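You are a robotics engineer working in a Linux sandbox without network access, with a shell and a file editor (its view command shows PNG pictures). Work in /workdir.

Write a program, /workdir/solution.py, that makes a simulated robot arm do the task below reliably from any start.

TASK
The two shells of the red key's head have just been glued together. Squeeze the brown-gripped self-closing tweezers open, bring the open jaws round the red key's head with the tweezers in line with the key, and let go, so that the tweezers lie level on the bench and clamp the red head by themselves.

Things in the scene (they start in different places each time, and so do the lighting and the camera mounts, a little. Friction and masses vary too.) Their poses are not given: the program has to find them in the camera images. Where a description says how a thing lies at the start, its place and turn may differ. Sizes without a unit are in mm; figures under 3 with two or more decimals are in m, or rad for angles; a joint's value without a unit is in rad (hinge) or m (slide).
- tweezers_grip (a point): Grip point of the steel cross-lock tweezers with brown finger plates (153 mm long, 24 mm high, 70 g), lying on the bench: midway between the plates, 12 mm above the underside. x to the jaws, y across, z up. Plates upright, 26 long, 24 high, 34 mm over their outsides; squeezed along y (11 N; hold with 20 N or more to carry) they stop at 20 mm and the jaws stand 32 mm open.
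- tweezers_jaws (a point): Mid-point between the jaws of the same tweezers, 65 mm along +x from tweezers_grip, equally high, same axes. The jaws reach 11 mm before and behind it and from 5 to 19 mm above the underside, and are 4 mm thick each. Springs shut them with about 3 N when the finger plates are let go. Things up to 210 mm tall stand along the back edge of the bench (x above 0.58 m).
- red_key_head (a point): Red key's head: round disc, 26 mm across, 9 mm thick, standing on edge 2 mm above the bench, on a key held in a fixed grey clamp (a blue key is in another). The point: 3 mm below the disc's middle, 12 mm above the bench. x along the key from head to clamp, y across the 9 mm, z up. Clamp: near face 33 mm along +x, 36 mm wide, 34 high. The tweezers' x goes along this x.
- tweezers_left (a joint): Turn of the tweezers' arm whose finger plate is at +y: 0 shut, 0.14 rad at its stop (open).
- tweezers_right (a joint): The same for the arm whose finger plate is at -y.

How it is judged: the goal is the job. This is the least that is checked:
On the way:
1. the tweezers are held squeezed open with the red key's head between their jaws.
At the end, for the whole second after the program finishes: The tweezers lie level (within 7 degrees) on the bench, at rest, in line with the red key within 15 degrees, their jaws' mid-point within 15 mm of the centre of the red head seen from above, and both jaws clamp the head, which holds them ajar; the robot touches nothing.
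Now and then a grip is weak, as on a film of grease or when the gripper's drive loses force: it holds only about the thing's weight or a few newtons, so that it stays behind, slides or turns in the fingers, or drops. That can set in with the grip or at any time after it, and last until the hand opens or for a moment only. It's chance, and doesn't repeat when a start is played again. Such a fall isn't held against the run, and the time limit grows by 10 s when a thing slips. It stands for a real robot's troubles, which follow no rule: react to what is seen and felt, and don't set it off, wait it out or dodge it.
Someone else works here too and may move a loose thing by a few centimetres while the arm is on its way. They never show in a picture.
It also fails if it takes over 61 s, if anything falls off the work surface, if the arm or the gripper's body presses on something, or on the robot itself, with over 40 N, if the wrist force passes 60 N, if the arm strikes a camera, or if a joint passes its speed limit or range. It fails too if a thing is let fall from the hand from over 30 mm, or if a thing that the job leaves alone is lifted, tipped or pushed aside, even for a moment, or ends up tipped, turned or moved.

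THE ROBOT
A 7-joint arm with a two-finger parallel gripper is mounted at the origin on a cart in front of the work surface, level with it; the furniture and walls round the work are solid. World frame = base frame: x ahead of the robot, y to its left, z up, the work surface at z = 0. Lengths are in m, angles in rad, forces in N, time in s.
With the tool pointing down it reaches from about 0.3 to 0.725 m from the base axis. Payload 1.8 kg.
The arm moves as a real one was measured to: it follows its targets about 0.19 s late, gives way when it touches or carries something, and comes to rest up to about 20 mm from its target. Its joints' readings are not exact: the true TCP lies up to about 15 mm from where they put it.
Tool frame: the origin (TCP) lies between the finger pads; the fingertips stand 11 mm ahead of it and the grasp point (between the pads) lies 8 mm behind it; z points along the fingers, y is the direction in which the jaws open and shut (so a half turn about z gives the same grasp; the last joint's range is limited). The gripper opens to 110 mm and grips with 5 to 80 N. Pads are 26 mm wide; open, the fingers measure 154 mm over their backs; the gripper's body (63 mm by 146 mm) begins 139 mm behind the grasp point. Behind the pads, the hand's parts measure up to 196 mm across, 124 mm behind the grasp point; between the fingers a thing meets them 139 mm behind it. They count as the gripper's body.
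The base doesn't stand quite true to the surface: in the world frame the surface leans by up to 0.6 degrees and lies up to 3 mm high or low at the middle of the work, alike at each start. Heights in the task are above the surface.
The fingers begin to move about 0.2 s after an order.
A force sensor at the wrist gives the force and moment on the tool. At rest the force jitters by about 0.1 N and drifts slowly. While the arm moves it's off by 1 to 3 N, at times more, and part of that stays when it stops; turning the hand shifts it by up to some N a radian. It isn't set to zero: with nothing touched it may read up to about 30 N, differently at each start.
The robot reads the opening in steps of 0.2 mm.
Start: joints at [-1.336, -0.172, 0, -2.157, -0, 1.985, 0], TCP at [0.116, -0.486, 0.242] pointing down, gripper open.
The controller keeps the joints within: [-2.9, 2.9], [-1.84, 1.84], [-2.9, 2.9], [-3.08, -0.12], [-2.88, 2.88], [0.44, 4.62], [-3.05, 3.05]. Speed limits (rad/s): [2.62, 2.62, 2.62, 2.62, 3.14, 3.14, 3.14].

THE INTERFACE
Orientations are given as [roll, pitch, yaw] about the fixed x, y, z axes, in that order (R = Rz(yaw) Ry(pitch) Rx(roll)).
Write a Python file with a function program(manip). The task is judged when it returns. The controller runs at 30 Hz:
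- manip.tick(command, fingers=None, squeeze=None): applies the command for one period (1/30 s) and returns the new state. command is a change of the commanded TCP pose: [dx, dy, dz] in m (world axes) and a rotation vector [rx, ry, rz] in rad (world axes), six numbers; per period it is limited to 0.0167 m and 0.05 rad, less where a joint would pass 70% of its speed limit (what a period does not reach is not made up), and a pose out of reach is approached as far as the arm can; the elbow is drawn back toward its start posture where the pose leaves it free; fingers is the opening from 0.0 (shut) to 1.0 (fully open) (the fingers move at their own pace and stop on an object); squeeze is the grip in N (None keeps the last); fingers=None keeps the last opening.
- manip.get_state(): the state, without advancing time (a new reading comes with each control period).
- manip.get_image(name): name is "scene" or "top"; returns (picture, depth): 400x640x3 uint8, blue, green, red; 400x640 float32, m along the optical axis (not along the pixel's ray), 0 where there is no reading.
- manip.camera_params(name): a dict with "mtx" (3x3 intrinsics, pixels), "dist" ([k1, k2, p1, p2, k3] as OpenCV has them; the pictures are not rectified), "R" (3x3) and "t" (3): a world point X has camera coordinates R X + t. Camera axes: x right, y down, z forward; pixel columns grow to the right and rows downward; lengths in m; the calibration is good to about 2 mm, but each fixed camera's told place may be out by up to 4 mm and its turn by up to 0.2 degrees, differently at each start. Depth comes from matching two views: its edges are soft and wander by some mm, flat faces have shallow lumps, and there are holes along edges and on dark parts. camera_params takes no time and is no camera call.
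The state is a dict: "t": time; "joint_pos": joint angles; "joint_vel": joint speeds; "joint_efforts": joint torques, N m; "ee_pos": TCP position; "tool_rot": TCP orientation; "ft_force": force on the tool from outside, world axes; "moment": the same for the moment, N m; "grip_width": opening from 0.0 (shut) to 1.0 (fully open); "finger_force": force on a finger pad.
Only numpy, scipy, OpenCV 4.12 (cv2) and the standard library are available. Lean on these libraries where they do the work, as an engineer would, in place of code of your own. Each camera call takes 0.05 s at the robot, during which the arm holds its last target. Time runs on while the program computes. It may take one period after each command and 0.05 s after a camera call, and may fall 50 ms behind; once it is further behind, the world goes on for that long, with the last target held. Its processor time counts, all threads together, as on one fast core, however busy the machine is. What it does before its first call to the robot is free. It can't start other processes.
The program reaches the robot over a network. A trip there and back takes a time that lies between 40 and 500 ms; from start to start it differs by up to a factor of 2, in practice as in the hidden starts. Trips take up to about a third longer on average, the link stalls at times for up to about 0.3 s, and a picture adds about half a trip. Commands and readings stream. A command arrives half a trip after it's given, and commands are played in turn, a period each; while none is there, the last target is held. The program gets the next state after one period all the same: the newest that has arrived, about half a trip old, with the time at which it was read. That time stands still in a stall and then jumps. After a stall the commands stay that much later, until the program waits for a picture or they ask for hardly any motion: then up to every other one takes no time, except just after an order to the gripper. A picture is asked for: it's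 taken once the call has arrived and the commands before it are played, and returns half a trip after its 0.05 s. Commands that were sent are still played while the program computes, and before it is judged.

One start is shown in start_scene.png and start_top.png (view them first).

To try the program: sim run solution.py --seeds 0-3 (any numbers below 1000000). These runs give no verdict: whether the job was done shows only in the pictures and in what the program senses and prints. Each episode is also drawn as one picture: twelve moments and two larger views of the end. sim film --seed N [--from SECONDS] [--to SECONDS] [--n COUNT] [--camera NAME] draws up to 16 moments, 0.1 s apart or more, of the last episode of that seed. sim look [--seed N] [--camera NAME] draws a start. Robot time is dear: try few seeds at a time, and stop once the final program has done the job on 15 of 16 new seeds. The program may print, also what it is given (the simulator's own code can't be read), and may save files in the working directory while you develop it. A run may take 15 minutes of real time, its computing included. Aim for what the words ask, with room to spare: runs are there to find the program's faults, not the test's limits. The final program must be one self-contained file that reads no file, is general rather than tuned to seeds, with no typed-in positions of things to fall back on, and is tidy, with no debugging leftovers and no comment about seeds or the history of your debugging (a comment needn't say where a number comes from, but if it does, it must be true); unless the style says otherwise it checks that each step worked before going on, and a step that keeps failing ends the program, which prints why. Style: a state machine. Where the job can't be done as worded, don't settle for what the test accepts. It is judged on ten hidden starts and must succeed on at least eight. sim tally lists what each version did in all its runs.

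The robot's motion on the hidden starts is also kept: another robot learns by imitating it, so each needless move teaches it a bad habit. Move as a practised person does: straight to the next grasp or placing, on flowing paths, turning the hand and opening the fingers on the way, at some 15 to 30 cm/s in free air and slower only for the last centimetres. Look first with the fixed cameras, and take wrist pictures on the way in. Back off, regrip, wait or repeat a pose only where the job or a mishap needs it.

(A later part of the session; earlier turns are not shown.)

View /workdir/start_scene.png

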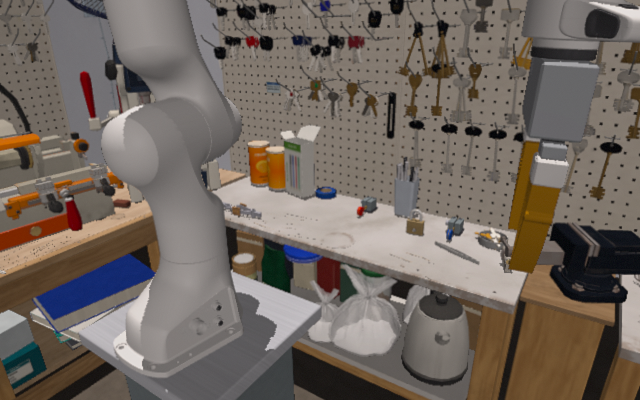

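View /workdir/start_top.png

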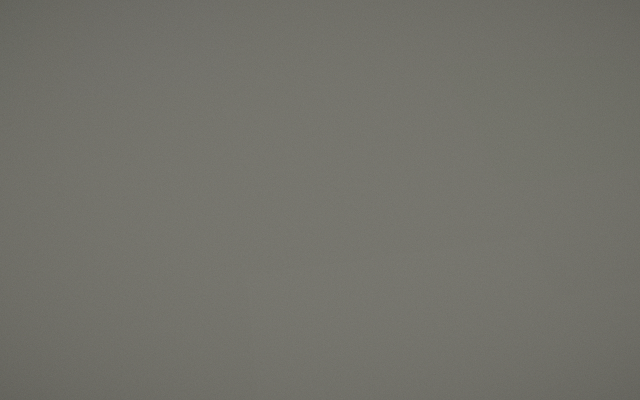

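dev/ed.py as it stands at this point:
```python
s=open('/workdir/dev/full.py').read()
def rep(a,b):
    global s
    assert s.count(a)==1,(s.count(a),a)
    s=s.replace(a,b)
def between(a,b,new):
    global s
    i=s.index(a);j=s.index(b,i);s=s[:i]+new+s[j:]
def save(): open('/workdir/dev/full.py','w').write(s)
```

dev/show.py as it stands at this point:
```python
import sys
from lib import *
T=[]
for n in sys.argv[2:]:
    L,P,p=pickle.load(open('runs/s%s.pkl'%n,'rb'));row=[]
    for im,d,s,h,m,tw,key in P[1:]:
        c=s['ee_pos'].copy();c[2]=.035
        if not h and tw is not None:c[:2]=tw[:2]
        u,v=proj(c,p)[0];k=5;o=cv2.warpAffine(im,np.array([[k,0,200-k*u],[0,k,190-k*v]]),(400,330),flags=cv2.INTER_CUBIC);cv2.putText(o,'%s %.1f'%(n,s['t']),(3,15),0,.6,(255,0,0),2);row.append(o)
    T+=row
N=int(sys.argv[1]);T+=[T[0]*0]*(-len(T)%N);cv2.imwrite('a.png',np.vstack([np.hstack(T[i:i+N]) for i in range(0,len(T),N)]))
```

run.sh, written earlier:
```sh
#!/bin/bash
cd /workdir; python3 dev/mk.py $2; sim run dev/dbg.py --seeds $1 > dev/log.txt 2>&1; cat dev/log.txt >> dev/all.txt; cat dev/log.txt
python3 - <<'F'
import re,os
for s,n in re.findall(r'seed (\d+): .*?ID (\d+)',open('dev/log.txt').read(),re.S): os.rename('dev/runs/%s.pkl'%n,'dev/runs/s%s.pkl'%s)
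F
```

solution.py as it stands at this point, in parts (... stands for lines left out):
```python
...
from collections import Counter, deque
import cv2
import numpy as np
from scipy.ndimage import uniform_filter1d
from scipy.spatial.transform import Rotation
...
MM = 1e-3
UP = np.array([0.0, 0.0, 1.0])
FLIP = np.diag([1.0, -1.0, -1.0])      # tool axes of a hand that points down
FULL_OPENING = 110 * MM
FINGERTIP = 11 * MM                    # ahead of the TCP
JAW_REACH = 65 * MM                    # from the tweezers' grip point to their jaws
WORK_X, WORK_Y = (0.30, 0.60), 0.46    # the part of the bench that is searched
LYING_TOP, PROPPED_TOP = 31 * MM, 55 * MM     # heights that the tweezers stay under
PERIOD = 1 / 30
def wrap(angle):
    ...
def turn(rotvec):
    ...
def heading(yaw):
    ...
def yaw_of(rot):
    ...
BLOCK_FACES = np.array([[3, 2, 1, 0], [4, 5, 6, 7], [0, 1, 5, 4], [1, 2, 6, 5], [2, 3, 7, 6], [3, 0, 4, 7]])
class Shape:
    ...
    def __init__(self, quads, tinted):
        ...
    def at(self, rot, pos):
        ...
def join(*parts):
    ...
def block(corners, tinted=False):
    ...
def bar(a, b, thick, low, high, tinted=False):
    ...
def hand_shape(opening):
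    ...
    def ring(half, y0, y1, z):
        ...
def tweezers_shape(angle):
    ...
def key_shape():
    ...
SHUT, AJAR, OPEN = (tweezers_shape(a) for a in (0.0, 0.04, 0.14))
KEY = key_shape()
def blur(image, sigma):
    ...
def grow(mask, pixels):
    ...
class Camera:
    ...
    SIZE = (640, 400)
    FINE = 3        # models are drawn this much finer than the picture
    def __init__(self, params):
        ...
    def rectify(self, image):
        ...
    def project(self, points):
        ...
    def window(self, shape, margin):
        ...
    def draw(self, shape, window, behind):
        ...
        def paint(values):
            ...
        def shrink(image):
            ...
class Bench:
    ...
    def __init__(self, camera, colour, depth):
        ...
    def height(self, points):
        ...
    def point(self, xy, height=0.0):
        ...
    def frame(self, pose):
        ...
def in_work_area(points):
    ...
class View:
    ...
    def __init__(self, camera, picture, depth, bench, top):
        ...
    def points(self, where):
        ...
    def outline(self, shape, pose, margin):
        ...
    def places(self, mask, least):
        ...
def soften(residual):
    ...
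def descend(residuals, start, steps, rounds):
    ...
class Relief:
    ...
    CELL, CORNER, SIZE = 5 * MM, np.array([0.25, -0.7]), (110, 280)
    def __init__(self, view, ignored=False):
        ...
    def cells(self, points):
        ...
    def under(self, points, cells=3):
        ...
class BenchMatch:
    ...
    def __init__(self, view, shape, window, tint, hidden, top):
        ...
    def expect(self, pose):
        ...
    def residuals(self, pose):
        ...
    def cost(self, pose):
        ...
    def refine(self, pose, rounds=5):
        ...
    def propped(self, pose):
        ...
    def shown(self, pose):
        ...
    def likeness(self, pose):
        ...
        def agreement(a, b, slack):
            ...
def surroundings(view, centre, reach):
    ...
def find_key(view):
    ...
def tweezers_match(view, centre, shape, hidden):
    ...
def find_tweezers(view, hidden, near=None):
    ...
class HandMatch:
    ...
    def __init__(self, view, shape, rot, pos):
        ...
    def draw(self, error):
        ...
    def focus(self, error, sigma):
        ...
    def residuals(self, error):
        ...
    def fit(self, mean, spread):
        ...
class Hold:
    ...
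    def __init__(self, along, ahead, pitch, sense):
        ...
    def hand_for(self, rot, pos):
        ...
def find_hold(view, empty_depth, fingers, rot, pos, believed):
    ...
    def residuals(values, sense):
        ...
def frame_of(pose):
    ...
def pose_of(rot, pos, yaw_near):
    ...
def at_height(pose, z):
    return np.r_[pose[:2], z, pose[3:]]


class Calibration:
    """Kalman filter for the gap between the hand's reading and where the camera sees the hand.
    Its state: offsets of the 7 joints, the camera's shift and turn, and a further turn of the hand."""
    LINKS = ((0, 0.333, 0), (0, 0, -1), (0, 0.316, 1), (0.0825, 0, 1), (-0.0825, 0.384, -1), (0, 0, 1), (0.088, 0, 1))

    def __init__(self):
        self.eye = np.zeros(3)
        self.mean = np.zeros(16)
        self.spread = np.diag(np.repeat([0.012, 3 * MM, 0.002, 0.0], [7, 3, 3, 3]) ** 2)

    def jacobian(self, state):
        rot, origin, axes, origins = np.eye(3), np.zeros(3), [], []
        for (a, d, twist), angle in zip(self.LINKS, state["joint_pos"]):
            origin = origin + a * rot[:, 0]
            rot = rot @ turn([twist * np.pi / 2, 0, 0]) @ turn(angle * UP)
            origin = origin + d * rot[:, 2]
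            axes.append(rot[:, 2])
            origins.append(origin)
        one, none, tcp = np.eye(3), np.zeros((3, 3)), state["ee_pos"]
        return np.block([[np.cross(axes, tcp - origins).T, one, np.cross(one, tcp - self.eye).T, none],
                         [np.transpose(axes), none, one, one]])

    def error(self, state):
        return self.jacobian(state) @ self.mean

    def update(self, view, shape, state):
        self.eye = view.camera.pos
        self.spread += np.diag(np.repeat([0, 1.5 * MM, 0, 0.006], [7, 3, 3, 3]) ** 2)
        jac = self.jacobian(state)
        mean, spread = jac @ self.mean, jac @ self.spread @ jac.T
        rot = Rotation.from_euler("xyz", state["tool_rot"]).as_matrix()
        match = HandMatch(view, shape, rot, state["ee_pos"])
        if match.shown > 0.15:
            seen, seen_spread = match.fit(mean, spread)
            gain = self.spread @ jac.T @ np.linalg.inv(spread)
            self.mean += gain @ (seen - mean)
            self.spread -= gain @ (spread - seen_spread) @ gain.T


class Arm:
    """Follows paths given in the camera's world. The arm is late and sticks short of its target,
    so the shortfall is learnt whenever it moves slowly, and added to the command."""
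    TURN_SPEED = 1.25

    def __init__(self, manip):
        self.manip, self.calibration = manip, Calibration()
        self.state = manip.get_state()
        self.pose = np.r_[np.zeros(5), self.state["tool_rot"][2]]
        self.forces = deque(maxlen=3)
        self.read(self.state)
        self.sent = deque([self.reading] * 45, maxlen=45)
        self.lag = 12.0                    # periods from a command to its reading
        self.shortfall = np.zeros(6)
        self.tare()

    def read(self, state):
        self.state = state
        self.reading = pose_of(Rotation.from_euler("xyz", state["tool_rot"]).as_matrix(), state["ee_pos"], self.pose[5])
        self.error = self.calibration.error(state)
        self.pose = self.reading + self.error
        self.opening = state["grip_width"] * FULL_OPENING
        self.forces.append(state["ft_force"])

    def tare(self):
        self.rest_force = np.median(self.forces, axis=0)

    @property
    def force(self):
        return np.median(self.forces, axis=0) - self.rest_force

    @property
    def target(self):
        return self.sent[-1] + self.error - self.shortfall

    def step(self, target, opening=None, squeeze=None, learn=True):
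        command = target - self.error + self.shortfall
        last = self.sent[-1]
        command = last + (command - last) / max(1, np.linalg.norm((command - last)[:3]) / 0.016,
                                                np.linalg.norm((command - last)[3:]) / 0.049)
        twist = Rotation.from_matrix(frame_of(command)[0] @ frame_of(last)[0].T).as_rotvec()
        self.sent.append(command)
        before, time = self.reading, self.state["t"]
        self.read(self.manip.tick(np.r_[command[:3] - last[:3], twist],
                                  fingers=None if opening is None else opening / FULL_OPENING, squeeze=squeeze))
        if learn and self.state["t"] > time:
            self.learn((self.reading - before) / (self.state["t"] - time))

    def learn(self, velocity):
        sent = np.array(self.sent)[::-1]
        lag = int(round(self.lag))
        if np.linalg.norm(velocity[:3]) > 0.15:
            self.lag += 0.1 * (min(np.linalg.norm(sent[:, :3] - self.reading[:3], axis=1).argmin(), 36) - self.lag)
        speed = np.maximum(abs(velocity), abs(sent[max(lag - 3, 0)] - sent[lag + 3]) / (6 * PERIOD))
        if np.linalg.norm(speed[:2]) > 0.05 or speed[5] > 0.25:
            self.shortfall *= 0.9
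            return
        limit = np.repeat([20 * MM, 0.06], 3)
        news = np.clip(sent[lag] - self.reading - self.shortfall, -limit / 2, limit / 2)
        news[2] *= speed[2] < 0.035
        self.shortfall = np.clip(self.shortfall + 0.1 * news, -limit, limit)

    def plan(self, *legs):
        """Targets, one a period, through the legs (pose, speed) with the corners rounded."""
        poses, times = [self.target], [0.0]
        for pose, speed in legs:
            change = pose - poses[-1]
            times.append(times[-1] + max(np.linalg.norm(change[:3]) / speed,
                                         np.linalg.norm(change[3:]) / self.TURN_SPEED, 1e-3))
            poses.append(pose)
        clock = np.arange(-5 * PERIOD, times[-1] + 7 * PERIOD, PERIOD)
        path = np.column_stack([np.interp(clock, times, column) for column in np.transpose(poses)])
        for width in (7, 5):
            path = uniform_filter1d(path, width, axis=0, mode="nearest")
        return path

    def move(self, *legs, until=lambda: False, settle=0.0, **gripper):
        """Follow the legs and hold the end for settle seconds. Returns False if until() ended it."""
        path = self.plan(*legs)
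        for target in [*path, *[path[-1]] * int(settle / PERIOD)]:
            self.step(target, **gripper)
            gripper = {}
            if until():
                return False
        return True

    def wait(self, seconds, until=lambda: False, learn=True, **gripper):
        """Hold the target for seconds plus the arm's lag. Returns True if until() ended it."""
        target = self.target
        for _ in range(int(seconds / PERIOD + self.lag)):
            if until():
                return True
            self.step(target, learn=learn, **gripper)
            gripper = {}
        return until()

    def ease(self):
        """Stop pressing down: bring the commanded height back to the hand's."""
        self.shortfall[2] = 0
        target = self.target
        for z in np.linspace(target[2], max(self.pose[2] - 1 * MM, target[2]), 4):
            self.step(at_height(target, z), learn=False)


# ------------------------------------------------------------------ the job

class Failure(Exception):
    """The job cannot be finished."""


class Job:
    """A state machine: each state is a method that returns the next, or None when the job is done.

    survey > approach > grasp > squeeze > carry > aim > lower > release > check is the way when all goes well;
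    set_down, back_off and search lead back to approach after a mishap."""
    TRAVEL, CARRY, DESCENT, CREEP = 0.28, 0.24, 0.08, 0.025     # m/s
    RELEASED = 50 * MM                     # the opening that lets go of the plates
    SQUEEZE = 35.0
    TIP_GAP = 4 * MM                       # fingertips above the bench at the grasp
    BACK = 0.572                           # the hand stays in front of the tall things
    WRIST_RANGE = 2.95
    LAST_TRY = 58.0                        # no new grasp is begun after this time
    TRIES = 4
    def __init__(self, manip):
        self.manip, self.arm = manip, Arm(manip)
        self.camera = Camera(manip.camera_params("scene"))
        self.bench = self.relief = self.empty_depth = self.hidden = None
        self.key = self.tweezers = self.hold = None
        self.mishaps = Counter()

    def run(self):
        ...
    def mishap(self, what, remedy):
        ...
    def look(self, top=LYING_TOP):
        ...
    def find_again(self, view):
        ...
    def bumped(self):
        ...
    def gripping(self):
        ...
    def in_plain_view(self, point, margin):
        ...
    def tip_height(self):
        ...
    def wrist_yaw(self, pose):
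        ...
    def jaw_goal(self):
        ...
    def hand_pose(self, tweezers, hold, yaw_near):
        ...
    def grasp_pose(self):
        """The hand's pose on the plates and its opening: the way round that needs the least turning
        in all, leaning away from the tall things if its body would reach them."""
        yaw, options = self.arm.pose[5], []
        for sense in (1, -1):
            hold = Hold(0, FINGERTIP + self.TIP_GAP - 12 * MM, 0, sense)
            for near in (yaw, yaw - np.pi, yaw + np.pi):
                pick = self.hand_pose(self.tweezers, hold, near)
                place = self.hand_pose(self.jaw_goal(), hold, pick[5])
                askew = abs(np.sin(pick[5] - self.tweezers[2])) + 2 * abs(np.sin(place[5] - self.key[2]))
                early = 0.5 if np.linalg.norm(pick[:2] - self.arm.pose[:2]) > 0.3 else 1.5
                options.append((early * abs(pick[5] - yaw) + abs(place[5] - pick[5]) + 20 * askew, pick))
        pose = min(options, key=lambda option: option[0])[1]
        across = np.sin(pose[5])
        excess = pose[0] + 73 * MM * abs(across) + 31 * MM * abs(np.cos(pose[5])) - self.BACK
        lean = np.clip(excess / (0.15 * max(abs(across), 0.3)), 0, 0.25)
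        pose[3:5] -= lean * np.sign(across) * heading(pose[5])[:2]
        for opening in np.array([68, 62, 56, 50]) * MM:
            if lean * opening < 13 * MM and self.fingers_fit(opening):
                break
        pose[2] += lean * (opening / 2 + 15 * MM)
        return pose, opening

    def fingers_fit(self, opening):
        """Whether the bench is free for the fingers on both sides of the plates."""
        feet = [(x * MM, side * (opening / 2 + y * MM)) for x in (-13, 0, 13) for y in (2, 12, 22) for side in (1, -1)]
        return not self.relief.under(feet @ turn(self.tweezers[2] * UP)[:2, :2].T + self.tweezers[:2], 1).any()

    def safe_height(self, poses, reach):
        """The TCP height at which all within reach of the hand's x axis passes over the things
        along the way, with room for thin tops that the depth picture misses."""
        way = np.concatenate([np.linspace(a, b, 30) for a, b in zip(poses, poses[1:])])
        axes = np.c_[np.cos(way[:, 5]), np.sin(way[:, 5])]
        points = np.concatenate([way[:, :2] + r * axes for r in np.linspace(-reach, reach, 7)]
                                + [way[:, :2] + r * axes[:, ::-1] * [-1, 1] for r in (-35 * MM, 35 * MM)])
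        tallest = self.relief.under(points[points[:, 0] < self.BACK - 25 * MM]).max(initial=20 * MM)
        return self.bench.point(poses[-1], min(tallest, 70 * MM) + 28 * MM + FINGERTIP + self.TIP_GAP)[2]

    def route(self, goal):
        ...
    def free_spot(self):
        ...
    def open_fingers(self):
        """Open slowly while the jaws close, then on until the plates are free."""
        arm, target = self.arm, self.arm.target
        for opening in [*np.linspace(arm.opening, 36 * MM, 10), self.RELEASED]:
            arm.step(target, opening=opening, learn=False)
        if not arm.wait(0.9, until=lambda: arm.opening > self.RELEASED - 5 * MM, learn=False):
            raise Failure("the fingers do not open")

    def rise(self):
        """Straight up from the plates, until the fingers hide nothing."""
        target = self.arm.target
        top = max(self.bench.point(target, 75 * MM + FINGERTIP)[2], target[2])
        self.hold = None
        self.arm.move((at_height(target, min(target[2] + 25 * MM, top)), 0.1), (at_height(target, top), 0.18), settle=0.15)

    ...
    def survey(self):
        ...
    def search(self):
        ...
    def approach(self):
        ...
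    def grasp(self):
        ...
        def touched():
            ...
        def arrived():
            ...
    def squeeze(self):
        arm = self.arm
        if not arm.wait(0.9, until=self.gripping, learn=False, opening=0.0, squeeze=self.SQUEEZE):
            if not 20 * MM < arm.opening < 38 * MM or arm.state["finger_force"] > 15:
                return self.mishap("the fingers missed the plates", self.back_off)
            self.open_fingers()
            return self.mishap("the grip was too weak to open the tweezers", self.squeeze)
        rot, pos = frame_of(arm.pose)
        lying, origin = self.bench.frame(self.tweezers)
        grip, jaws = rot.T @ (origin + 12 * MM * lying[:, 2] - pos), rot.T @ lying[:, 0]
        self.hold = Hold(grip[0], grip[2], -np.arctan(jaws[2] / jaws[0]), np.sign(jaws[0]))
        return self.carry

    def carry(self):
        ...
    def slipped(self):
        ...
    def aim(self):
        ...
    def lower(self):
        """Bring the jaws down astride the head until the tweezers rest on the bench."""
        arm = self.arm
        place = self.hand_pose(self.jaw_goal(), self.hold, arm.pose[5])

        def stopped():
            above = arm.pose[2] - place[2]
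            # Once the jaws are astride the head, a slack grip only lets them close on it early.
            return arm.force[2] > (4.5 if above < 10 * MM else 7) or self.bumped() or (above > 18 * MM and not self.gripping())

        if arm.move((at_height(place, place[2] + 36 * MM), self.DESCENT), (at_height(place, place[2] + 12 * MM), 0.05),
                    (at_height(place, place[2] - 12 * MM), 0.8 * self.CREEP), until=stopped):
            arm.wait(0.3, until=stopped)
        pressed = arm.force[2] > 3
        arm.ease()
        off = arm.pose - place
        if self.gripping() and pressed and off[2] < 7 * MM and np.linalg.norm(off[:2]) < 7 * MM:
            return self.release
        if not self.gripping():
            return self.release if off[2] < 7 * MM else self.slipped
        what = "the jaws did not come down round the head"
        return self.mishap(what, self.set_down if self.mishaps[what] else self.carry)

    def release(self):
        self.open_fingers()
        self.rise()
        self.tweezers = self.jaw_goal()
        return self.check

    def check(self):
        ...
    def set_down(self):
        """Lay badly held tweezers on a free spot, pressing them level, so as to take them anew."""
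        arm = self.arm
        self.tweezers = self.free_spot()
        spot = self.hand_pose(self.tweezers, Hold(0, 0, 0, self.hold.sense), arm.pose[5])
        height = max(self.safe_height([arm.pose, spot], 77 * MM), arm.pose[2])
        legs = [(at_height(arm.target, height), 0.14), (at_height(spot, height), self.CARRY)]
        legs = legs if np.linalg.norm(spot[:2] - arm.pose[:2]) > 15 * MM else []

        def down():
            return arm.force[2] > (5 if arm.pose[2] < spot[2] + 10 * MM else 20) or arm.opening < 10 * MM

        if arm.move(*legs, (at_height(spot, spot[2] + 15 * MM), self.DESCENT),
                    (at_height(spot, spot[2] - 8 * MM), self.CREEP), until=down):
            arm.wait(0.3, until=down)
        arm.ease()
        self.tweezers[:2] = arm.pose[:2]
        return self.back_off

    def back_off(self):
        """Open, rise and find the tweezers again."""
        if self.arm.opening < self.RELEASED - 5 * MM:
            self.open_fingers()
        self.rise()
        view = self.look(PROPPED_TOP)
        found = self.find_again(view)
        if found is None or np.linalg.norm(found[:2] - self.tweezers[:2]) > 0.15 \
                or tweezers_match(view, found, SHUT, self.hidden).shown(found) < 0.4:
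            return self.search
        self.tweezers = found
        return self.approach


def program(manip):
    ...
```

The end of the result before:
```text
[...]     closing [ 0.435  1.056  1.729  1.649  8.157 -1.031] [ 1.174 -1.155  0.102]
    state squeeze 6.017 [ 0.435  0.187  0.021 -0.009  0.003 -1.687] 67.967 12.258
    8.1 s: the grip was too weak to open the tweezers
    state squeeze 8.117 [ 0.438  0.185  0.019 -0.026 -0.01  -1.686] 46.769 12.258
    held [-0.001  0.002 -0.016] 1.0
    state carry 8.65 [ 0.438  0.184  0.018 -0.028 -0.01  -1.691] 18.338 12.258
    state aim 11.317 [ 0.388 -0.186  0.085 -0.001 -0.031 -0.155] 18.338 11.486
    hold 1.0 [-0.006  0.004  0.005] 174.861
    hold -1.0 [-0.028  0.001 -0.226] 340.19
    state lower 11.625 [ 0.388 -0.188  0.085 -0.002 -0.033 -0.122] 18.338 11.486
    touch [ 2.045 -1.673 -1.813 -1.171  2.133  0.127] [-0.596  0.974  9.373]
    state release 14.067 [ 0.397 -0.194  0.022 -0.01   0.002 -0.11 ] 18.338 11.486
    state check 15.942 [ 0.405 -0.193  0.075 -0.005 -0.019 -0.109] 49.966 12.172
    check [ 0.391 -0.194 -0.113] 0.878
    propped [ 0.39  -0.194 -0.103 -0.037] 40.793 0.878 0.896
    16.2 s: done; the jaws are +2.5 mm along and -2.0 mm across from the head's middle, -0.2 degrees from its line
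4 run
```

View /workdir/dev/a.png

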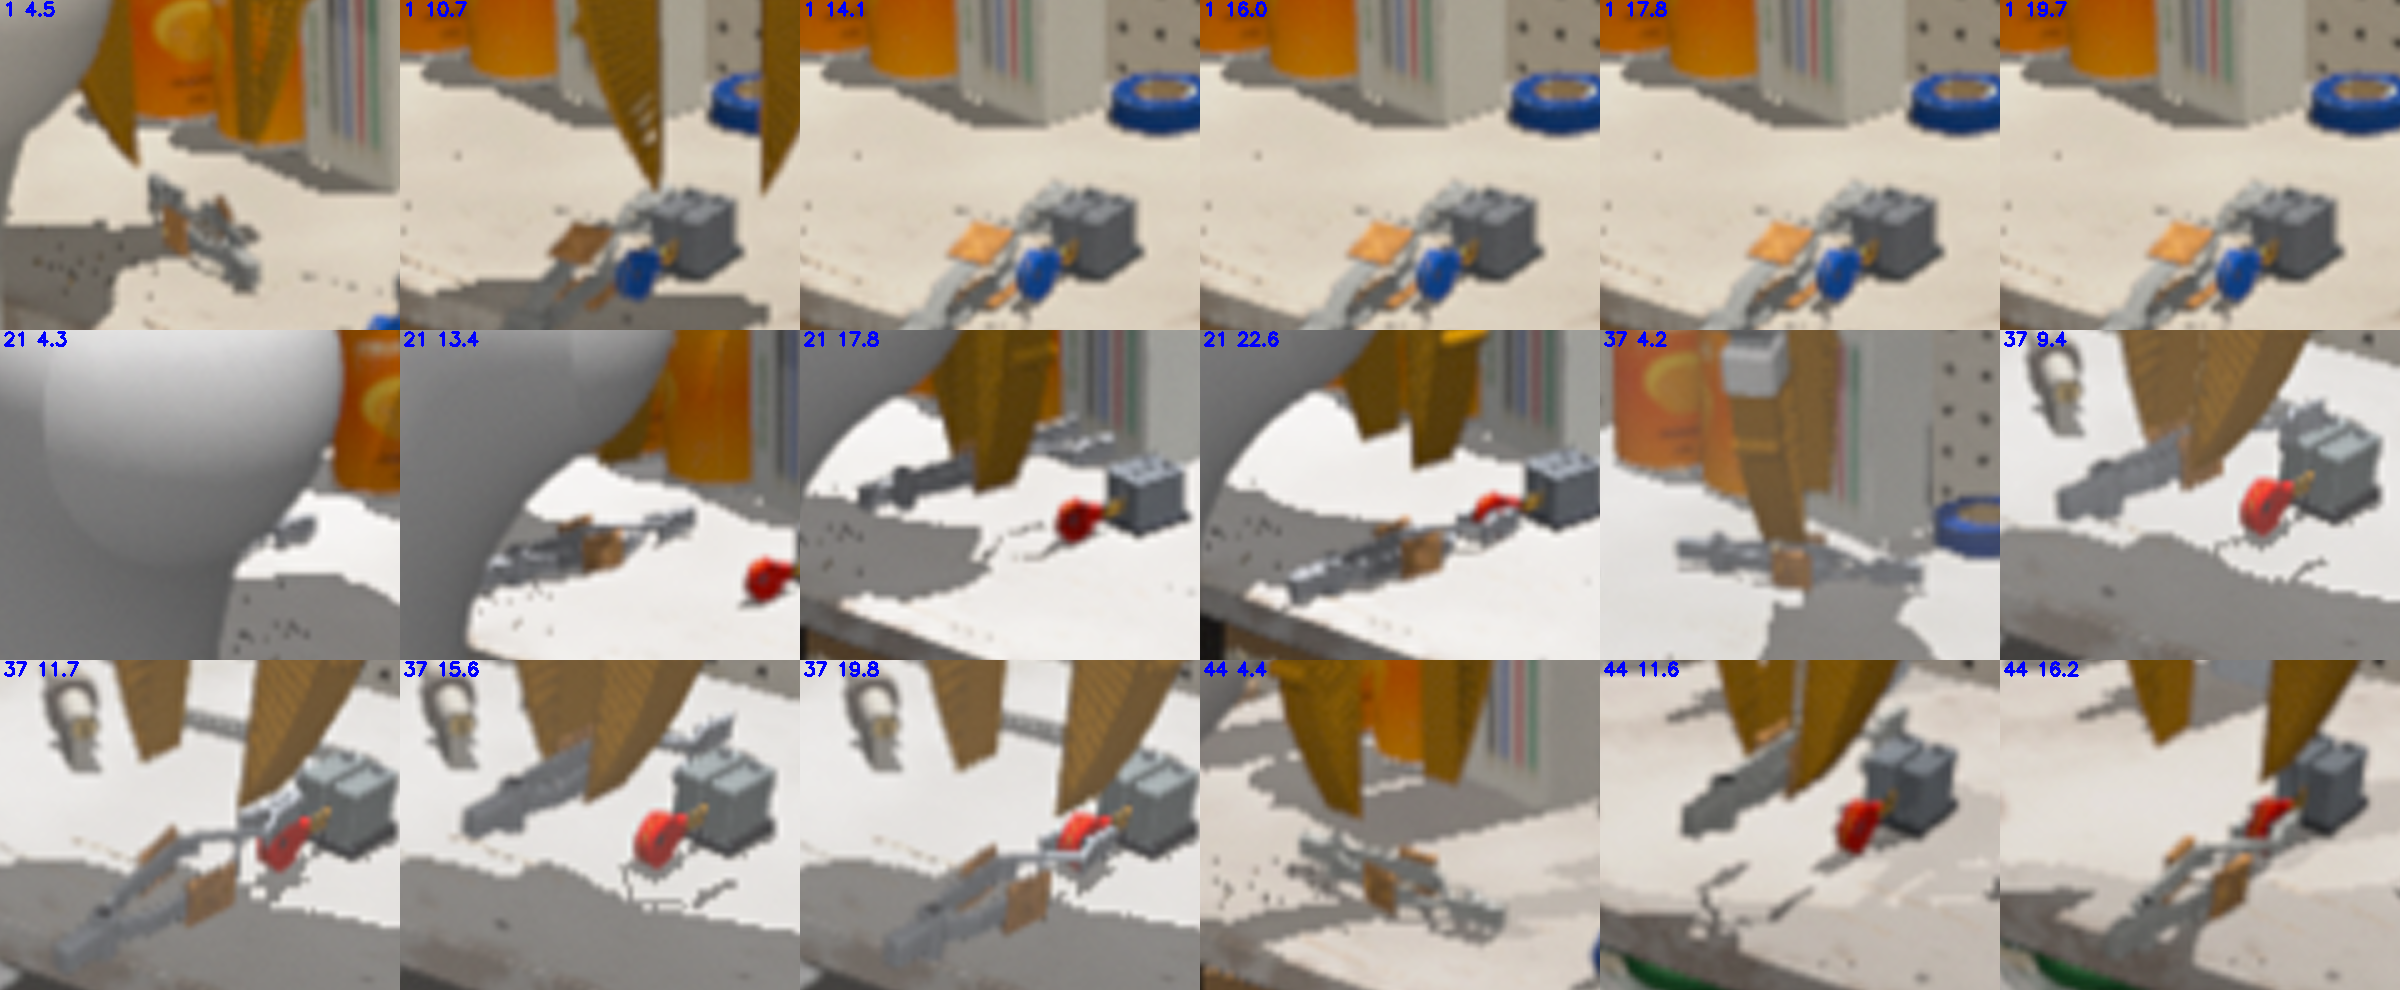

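```bash
cd /workdir/dev; python3 - <<'E'
from ed import *
rep("spot[2] + 10 * MM else 20)","spot[2] + 10 * MM else 12)");rep("at_height(spot, spot[2] + 15 * MM)","at_height(spot, spot[2] + 25 * MM)")
rep("pressed and off[2] < 7 * MM","pressed and off[2] < 9 * MM");rep("self.release if off[2] < 7 * MM","self.release if off[2] < 9 * MM")
rep('''    RELEASED = 50 * MM                     # the opening that lets go of the plates
''','''    FREE = 46 * MM                         # from this opening on, the fingers are off the plates
''')
rep('''        for opening in np.array([68, 62, 56, 50]) * MM:
            if lean * opening < 13 * MM and self.fingers_fit(opening):
                break
''','''        opening = self.widest_opening(68 * MM if lean < 0.19 else 56 * MM)
''')
between("    def fingers_fit(","    def safe_height(",'''    def widest_opening(self, most):
        """The opening, up to most, at which the fingers find room on both sides of the plates."""
        axes = turn(self.tweezers[2] * UP)[:2, :2].T
        for opening in np.arange(most, 51 * MM, -6 * MM):
            feet = [(x * MM, side * (opening / 2 + y * MM)) for x in (-13, 0, 13) for y in (2, 12, 22) for side in (1, -1)]
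            if not self.relief.under(feet @ axes + self.tweezers[:2], 1).any():
                return opening
        return 50 * MM

''')
rep("36 * MM, 10), self.RELEASED]","36 * MM, 10), self.widest_opening(62 * MM)]")
rep("arm.opening > self.RELEASED - 5 * MM","arm.opening > self.FREE");rep("self.arm.opening < self.RELEASED - 5 * MM","self.arm.opening < self.FREE")
rep('''        self.open_fingers()
        self.rise()
        self.tweezers = self.jaw_goal()
''','''        self.tweezers = self.jaw_goal()
        self.open_fingers()
        self.rise()
''')
rep('''        self.hold = None
        self.arm.move((at_height(target, min''','''        self.hold = None
        self.arm.shortfall[:] = 0          # what was learnt going down would push sideways going up
        self.arm.move((at_height(target, min''')
save()
E
./run.sh 100-111 | grep -e '^seed.*ran' -e peaks -e ' s: ' -e gave -e touch -e closing -e relook -e propped -e Error -e Trace -e 'held'; python3 show.py 6 $(seq 100 111)
```

View /workdir/dev/a.png

```text
seed 100: ran (15.32 s, 0.46 s of it while the program computed)
  peaks (forces smoothed over 0.04 s; joint_speed as a share of its limit): {'wrist_N': 8.46, 'joint_speed': 0.32}
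    relook [0.48  0.355 5.854] [ 0.001  0.001 -0.005] 0.917
    closing [-2.007 -5.515  1.467 -8.899  7.921 -1.884] [ 0.039 -2.11   0.245]
    held [-0.004  0.004 -0.017] 1.0
    touch [-0.286 -0.817 -1.902 -1.448 -2.077  3.21 ] [-2.108  0.879  7.87 ]
    propped [ 0.382  0.077  0.246 -0.002] -5.362 0.836 0.827
    13.8 s: done; the jaws are -1.2 mm along and +1.0 mm across from the head's middle, +0.7 degrees from its line
seed 101: ran (16.87 s, 0.51 s of it while the program computed)
  peaks (forces smoothed over 0.04 s; joint_speed as a share of its limit): {'wrist_N': 9.45, 'joint_speed': 0.2}
    relook [0.485 0.275 0.129] [ 0.002  0.001 -0.011] 0.872
    closing [ 1.549 -1.478  1.946 -8.362 -4.79  -0.499] [-0.103 -1.872  0.208]
    held [-0.002  0.003 -0.003] 1.0
    touch [ 1.092 -0.569 -1.447 -0.223  0.153 -1.616] [-1.914  1.935  6.483]
    propped [ 0.473 -0.171 -0.053 -0.021] 2.232 0.923 0.93
    15.3 s: done; the jaws are +2.5 mm along and +0.9 mm across from the head's middle, -1.7 degrees from its line
seed 102: ran (25.21 s, 0.86 s of it while the program computed)
  peaks (forces smoothed over 0.04 s; joint_speed as a share of its limit): {'wrist_N': 8.29, 'joint_speed': 0.23}; upsets: ['tweezers was moved 26 mm at 3.7 s']
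    relook [0.433 0.392 0.113] [-0.025  0.006 -0.005] 0.018
    4.3 s: the tweezers are gone from their place
    propped [0.432 0.392 0.087 0.009] -1.089 0.772 0.761
    relook [0.425 0.384 0.14 ] [-0.009 -0.011  0.079] 0.007
    closing [ -0.438  -5.905   0.287 -10.938   1.679   2.525] [ 0.691 -1.618  0.147]
    held [-0.003  0.003 -0.011] 1.0
    touch [-0.247 -0.391 -1.52   0.842  1.918 -0.892] [-2.613  2.974  6.608]
    propped [ 0.376 -0.213  0.03  -0.028] 9.092 0.862 0.844
    23.7 s: done; the jaws are +0.0 mm along and +0.0 mm across from the head's middle, +0.0 degrees from its line
seed 103: ran (15.32 s, 0.53 s of it while the program computed)
  peaks (forces smoothed over 0.04 s; joint_speed as a share of its limit): {'wrist_N': 8.81, 'joint_speed': 0.52}; upsets: ['tweezers was moved 18 mm at 3.4 s']
    relook [0.541 0.271 4.699] [-0.003 -0.019  0.005] 0.918
    closing [ 0.18  -2.001  2.097 -8.692 -4.769  2.022] [-0.242 -1.357  0.025]
    held [-0.     0.013 -0.004] 1.0
    touch [-0.012 -1.182  2.488  0.051 -0.684  0.046] [-2.381  0.447  8.108]
    propped [ 0.349  0.105  0.141 -0.004] -7.506 0.699 0.697
    13.8 s: done; the jaws are -5.0 mm along and +0.0 mm across from the head's middle, +5.4 degrees from its line
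seed 104: ran (15.95 s, 0.48 s of it while the program computed)
  peaks (forces smoothed over 0.04 s; joint_speed as a share of its limit): {'wrist_N': 9.53, 'joint_speed': 0.27}
    relook [0.494 0.249 7.055] [ 0.001  0.001 -0.004] 0.883
    closing [ 0.692 -1.247  2.01  -6.188 -3.034  1.507] [ 2.235 -2.365  0.501]
    held [0.    0.004 0.003] 1.0
    touch [-0.725  0.354 -1.016 -1.341 -2.125 -0.178] [-1.843  1.439  7.544]
    propped [ 0.367  0.072 -0.065  0.011] -2.321 0.92 0.925
    14.4 s: done; the jaws are +0.9 mm along and -0.3 mm across from the head's middle, +2.2 degrees from its line
seed 105: ran (17.31 s, 0.54 s of it while the program computed)
  peaks (forces smoothed over 0.04 s; joint_speed as a share of its limit): {'wrist_N': 12.49, 'joint_speed': 0.2}; upsets: ['tweezers was moved 29 mm at 3.7 s']
    relook [ 0.488  0.355 -0.003] [0.023 0.019 0.008] 0.874
    closing [-2.874 -5.671  1.454 -9.291  7.599 -0.992] [-0.268 -1.11  -0.938]
    held [-0.002  0.005 -0.011] 1.0
    touch [ 3.364 -0.926 -2.04  -0.089 -2.206  0.951] [-1.21   1.014  6.871]
    propped [ 0.456 -0.177  0.045 -0.028] -2.226 0.878 0.884
    15.8 s: done; the jaws are +2.9 mm along and +0.6 mm across from the head's middle, +0.4 degrees from its line
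seed 106: ran (15.83 s, 0.43 s of it while the program computed)
  peaks (forces smoothed over 0.04 s; joint_speed as a share of its limit): {'wrist_N': 6.88, 'joint_speed': 0.19}
    relook [ 0.494  0.244 -0.031] [0.001 0.    0.012] 0.9
    closing [-0.961 -2.198  1.976 -7.624 -0.652 -0.527] [0.797 2.023 0.46 ]
    held [-0.001  0.004 -0.006] 1.0
    touch [-3.129  0.54  -1.826  3.362 -2.303  8.204] [-1.062  2.07   4.566]
    propped [ 0.469  0.049 -0.136  0.015] 3.846 0.9 0.911
    14.3 s: done; the jaws are -5.6 mm along and +4.2 mm across from the head's middle, +8.9 degrees from its line
seed 107: ran (16.51 s, 0.57 s of it while the program computed)
  peaks (forces smoothed over 0.04 s; joint_speed as a share of its limit): {'wrist_N': 7.93, 'joint_speed': 0.21}
    relook [ 0.465  0.386 -0.045] [ 0.     0.005 -0.095] 0.416
    closing [-2.628 -6.111  1.932 -7.844  8.654 -3.739] [ 0.657  0.098 -1.073]
    held [-0.002  0.004 -0.011] 1.0
    touch [ 1.966 -0.842 -2.151 -0.537  0.649 -0.085] [-1.382  1.572  4.834]
    propped [ 0.449 -0.145  0.327  0.008] -14.1 0.751 0.746
    15.0 s: done; the jaws are -4.4 mm along and +2.4 mm across from the head's middle, +0.8 degrees from its line
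seed 108: ran (15.62 s, 0.57 s of it while the program computed)
  peaks (forces smoothed over 0.04 s; joint_speed as a share of its limit): {'wrist_N': 8.7, 'joint_speed': 0.29}; upsets: ['tweezers was moved 27 mm at 3.2 s']
    relook [0.468 0.222 8.035] [-0.014 -0.021 -0.007] 0.925
    closing [-1.173 -0.874  1.892 -5.138  0.326 -2.697] [ 0.075 -0.86  -0.124]
    held [-0.001  0.004 -0.005] -1.0
    touch [-0.308 -1.555 -1.059 -5.222  2.349  1.133] [-1.587  1.699  8.409]
    propped [ 0.405 -0.201  0.236 -0.006] 1.995 0.889 0.894
    14.1 s: done; the jaws are -0.2 mm along and +0.4 mm across from the head's middle, -2.2 degrees from its line
seed 109: ran (15.59 s, 0.47 s of it while the program computed)
  peaks (forces smoothed over 0.04 s; joint_speed as a share of its limit): {'wrist_N': 8.85, 'joint_speed': 0.23}
    relook [ 0.432  0.329 -0.232] [ 0.    -0.    -0.017] 0.903
    closing [-2.685 -5.069  1.321 -3.64   9.902  0.901] [ 0.098 -1.344 -0.034]
    held [-0.002  0.004 -0.01 ] 1.0
    touch [-2.487  0.797 -1.683  5.751 -0.889  2.915] [-1.663  1.758  6.002]
    propped [0.438 0.09  0.016 0.009] -4.65 0.889 0.86
    14.1 s: done; the jaws are -4.5 mm along and +0.2 mm across from the head's middle, +2.9 degrees from its line
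seed 110: ran (16.38 s, 0.48 s of it while the program computed)
  peaks (forces smoothed over 0.04 s; joint_speed as a share of its limit): {'wrist_N': 9.57, 'joint_speed': 0.35}
    relook [0.454 0.221 3.458] [-0.    -0.    -0.006] 0.832
    closing [-1.282  0.272  1.86   1.63   6.387  3.554] [ 0.341 -2.73  -0.204]
    held [-0.001  0.004 -0.   ] -1.0
    touch [-2.081  1.145 -1.817  4.552 -2.043 -5.   ] [-1.512 -0.025  6.135]
    propped [ 0.376 -0.022  0.106 -0.003] -2.845 0.896 0.887
    14.9 s: done; the jaws are -4.9 mm along and -0.6 mm across from the head's middle, +0.1 degrees from its line
seed 111: ran (14.83 s, 0.52 s of it while the program computed)
  peaks (forces smoothed over 0.04 s; joint_speed as a share of its limit): {'wrist_N': 8.84, 'joint_speed': 0.19}
    relook [0.431 0.252 0.21 ] [-0.   -0.    0.03] 0.863
    closing [-1.227  0.118  1.556  1.273  6.83   3.575] [ 0.509 -1.656  1.066]
    held [-0.002  0.003 -0.001] 1.0
    touch [-0.19  -0.07  -1.667  0.073 -1.45  -0.583] [-3.495  1.139  8.528]
    propped [ 0.463  0.013  0.261 -0.025] -5.511 0.924 0.906
    13.3 s: done; the jaws are +1.9 mm along and +0.2 mm across from the head's middle, +1.9 degrees from its line
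```

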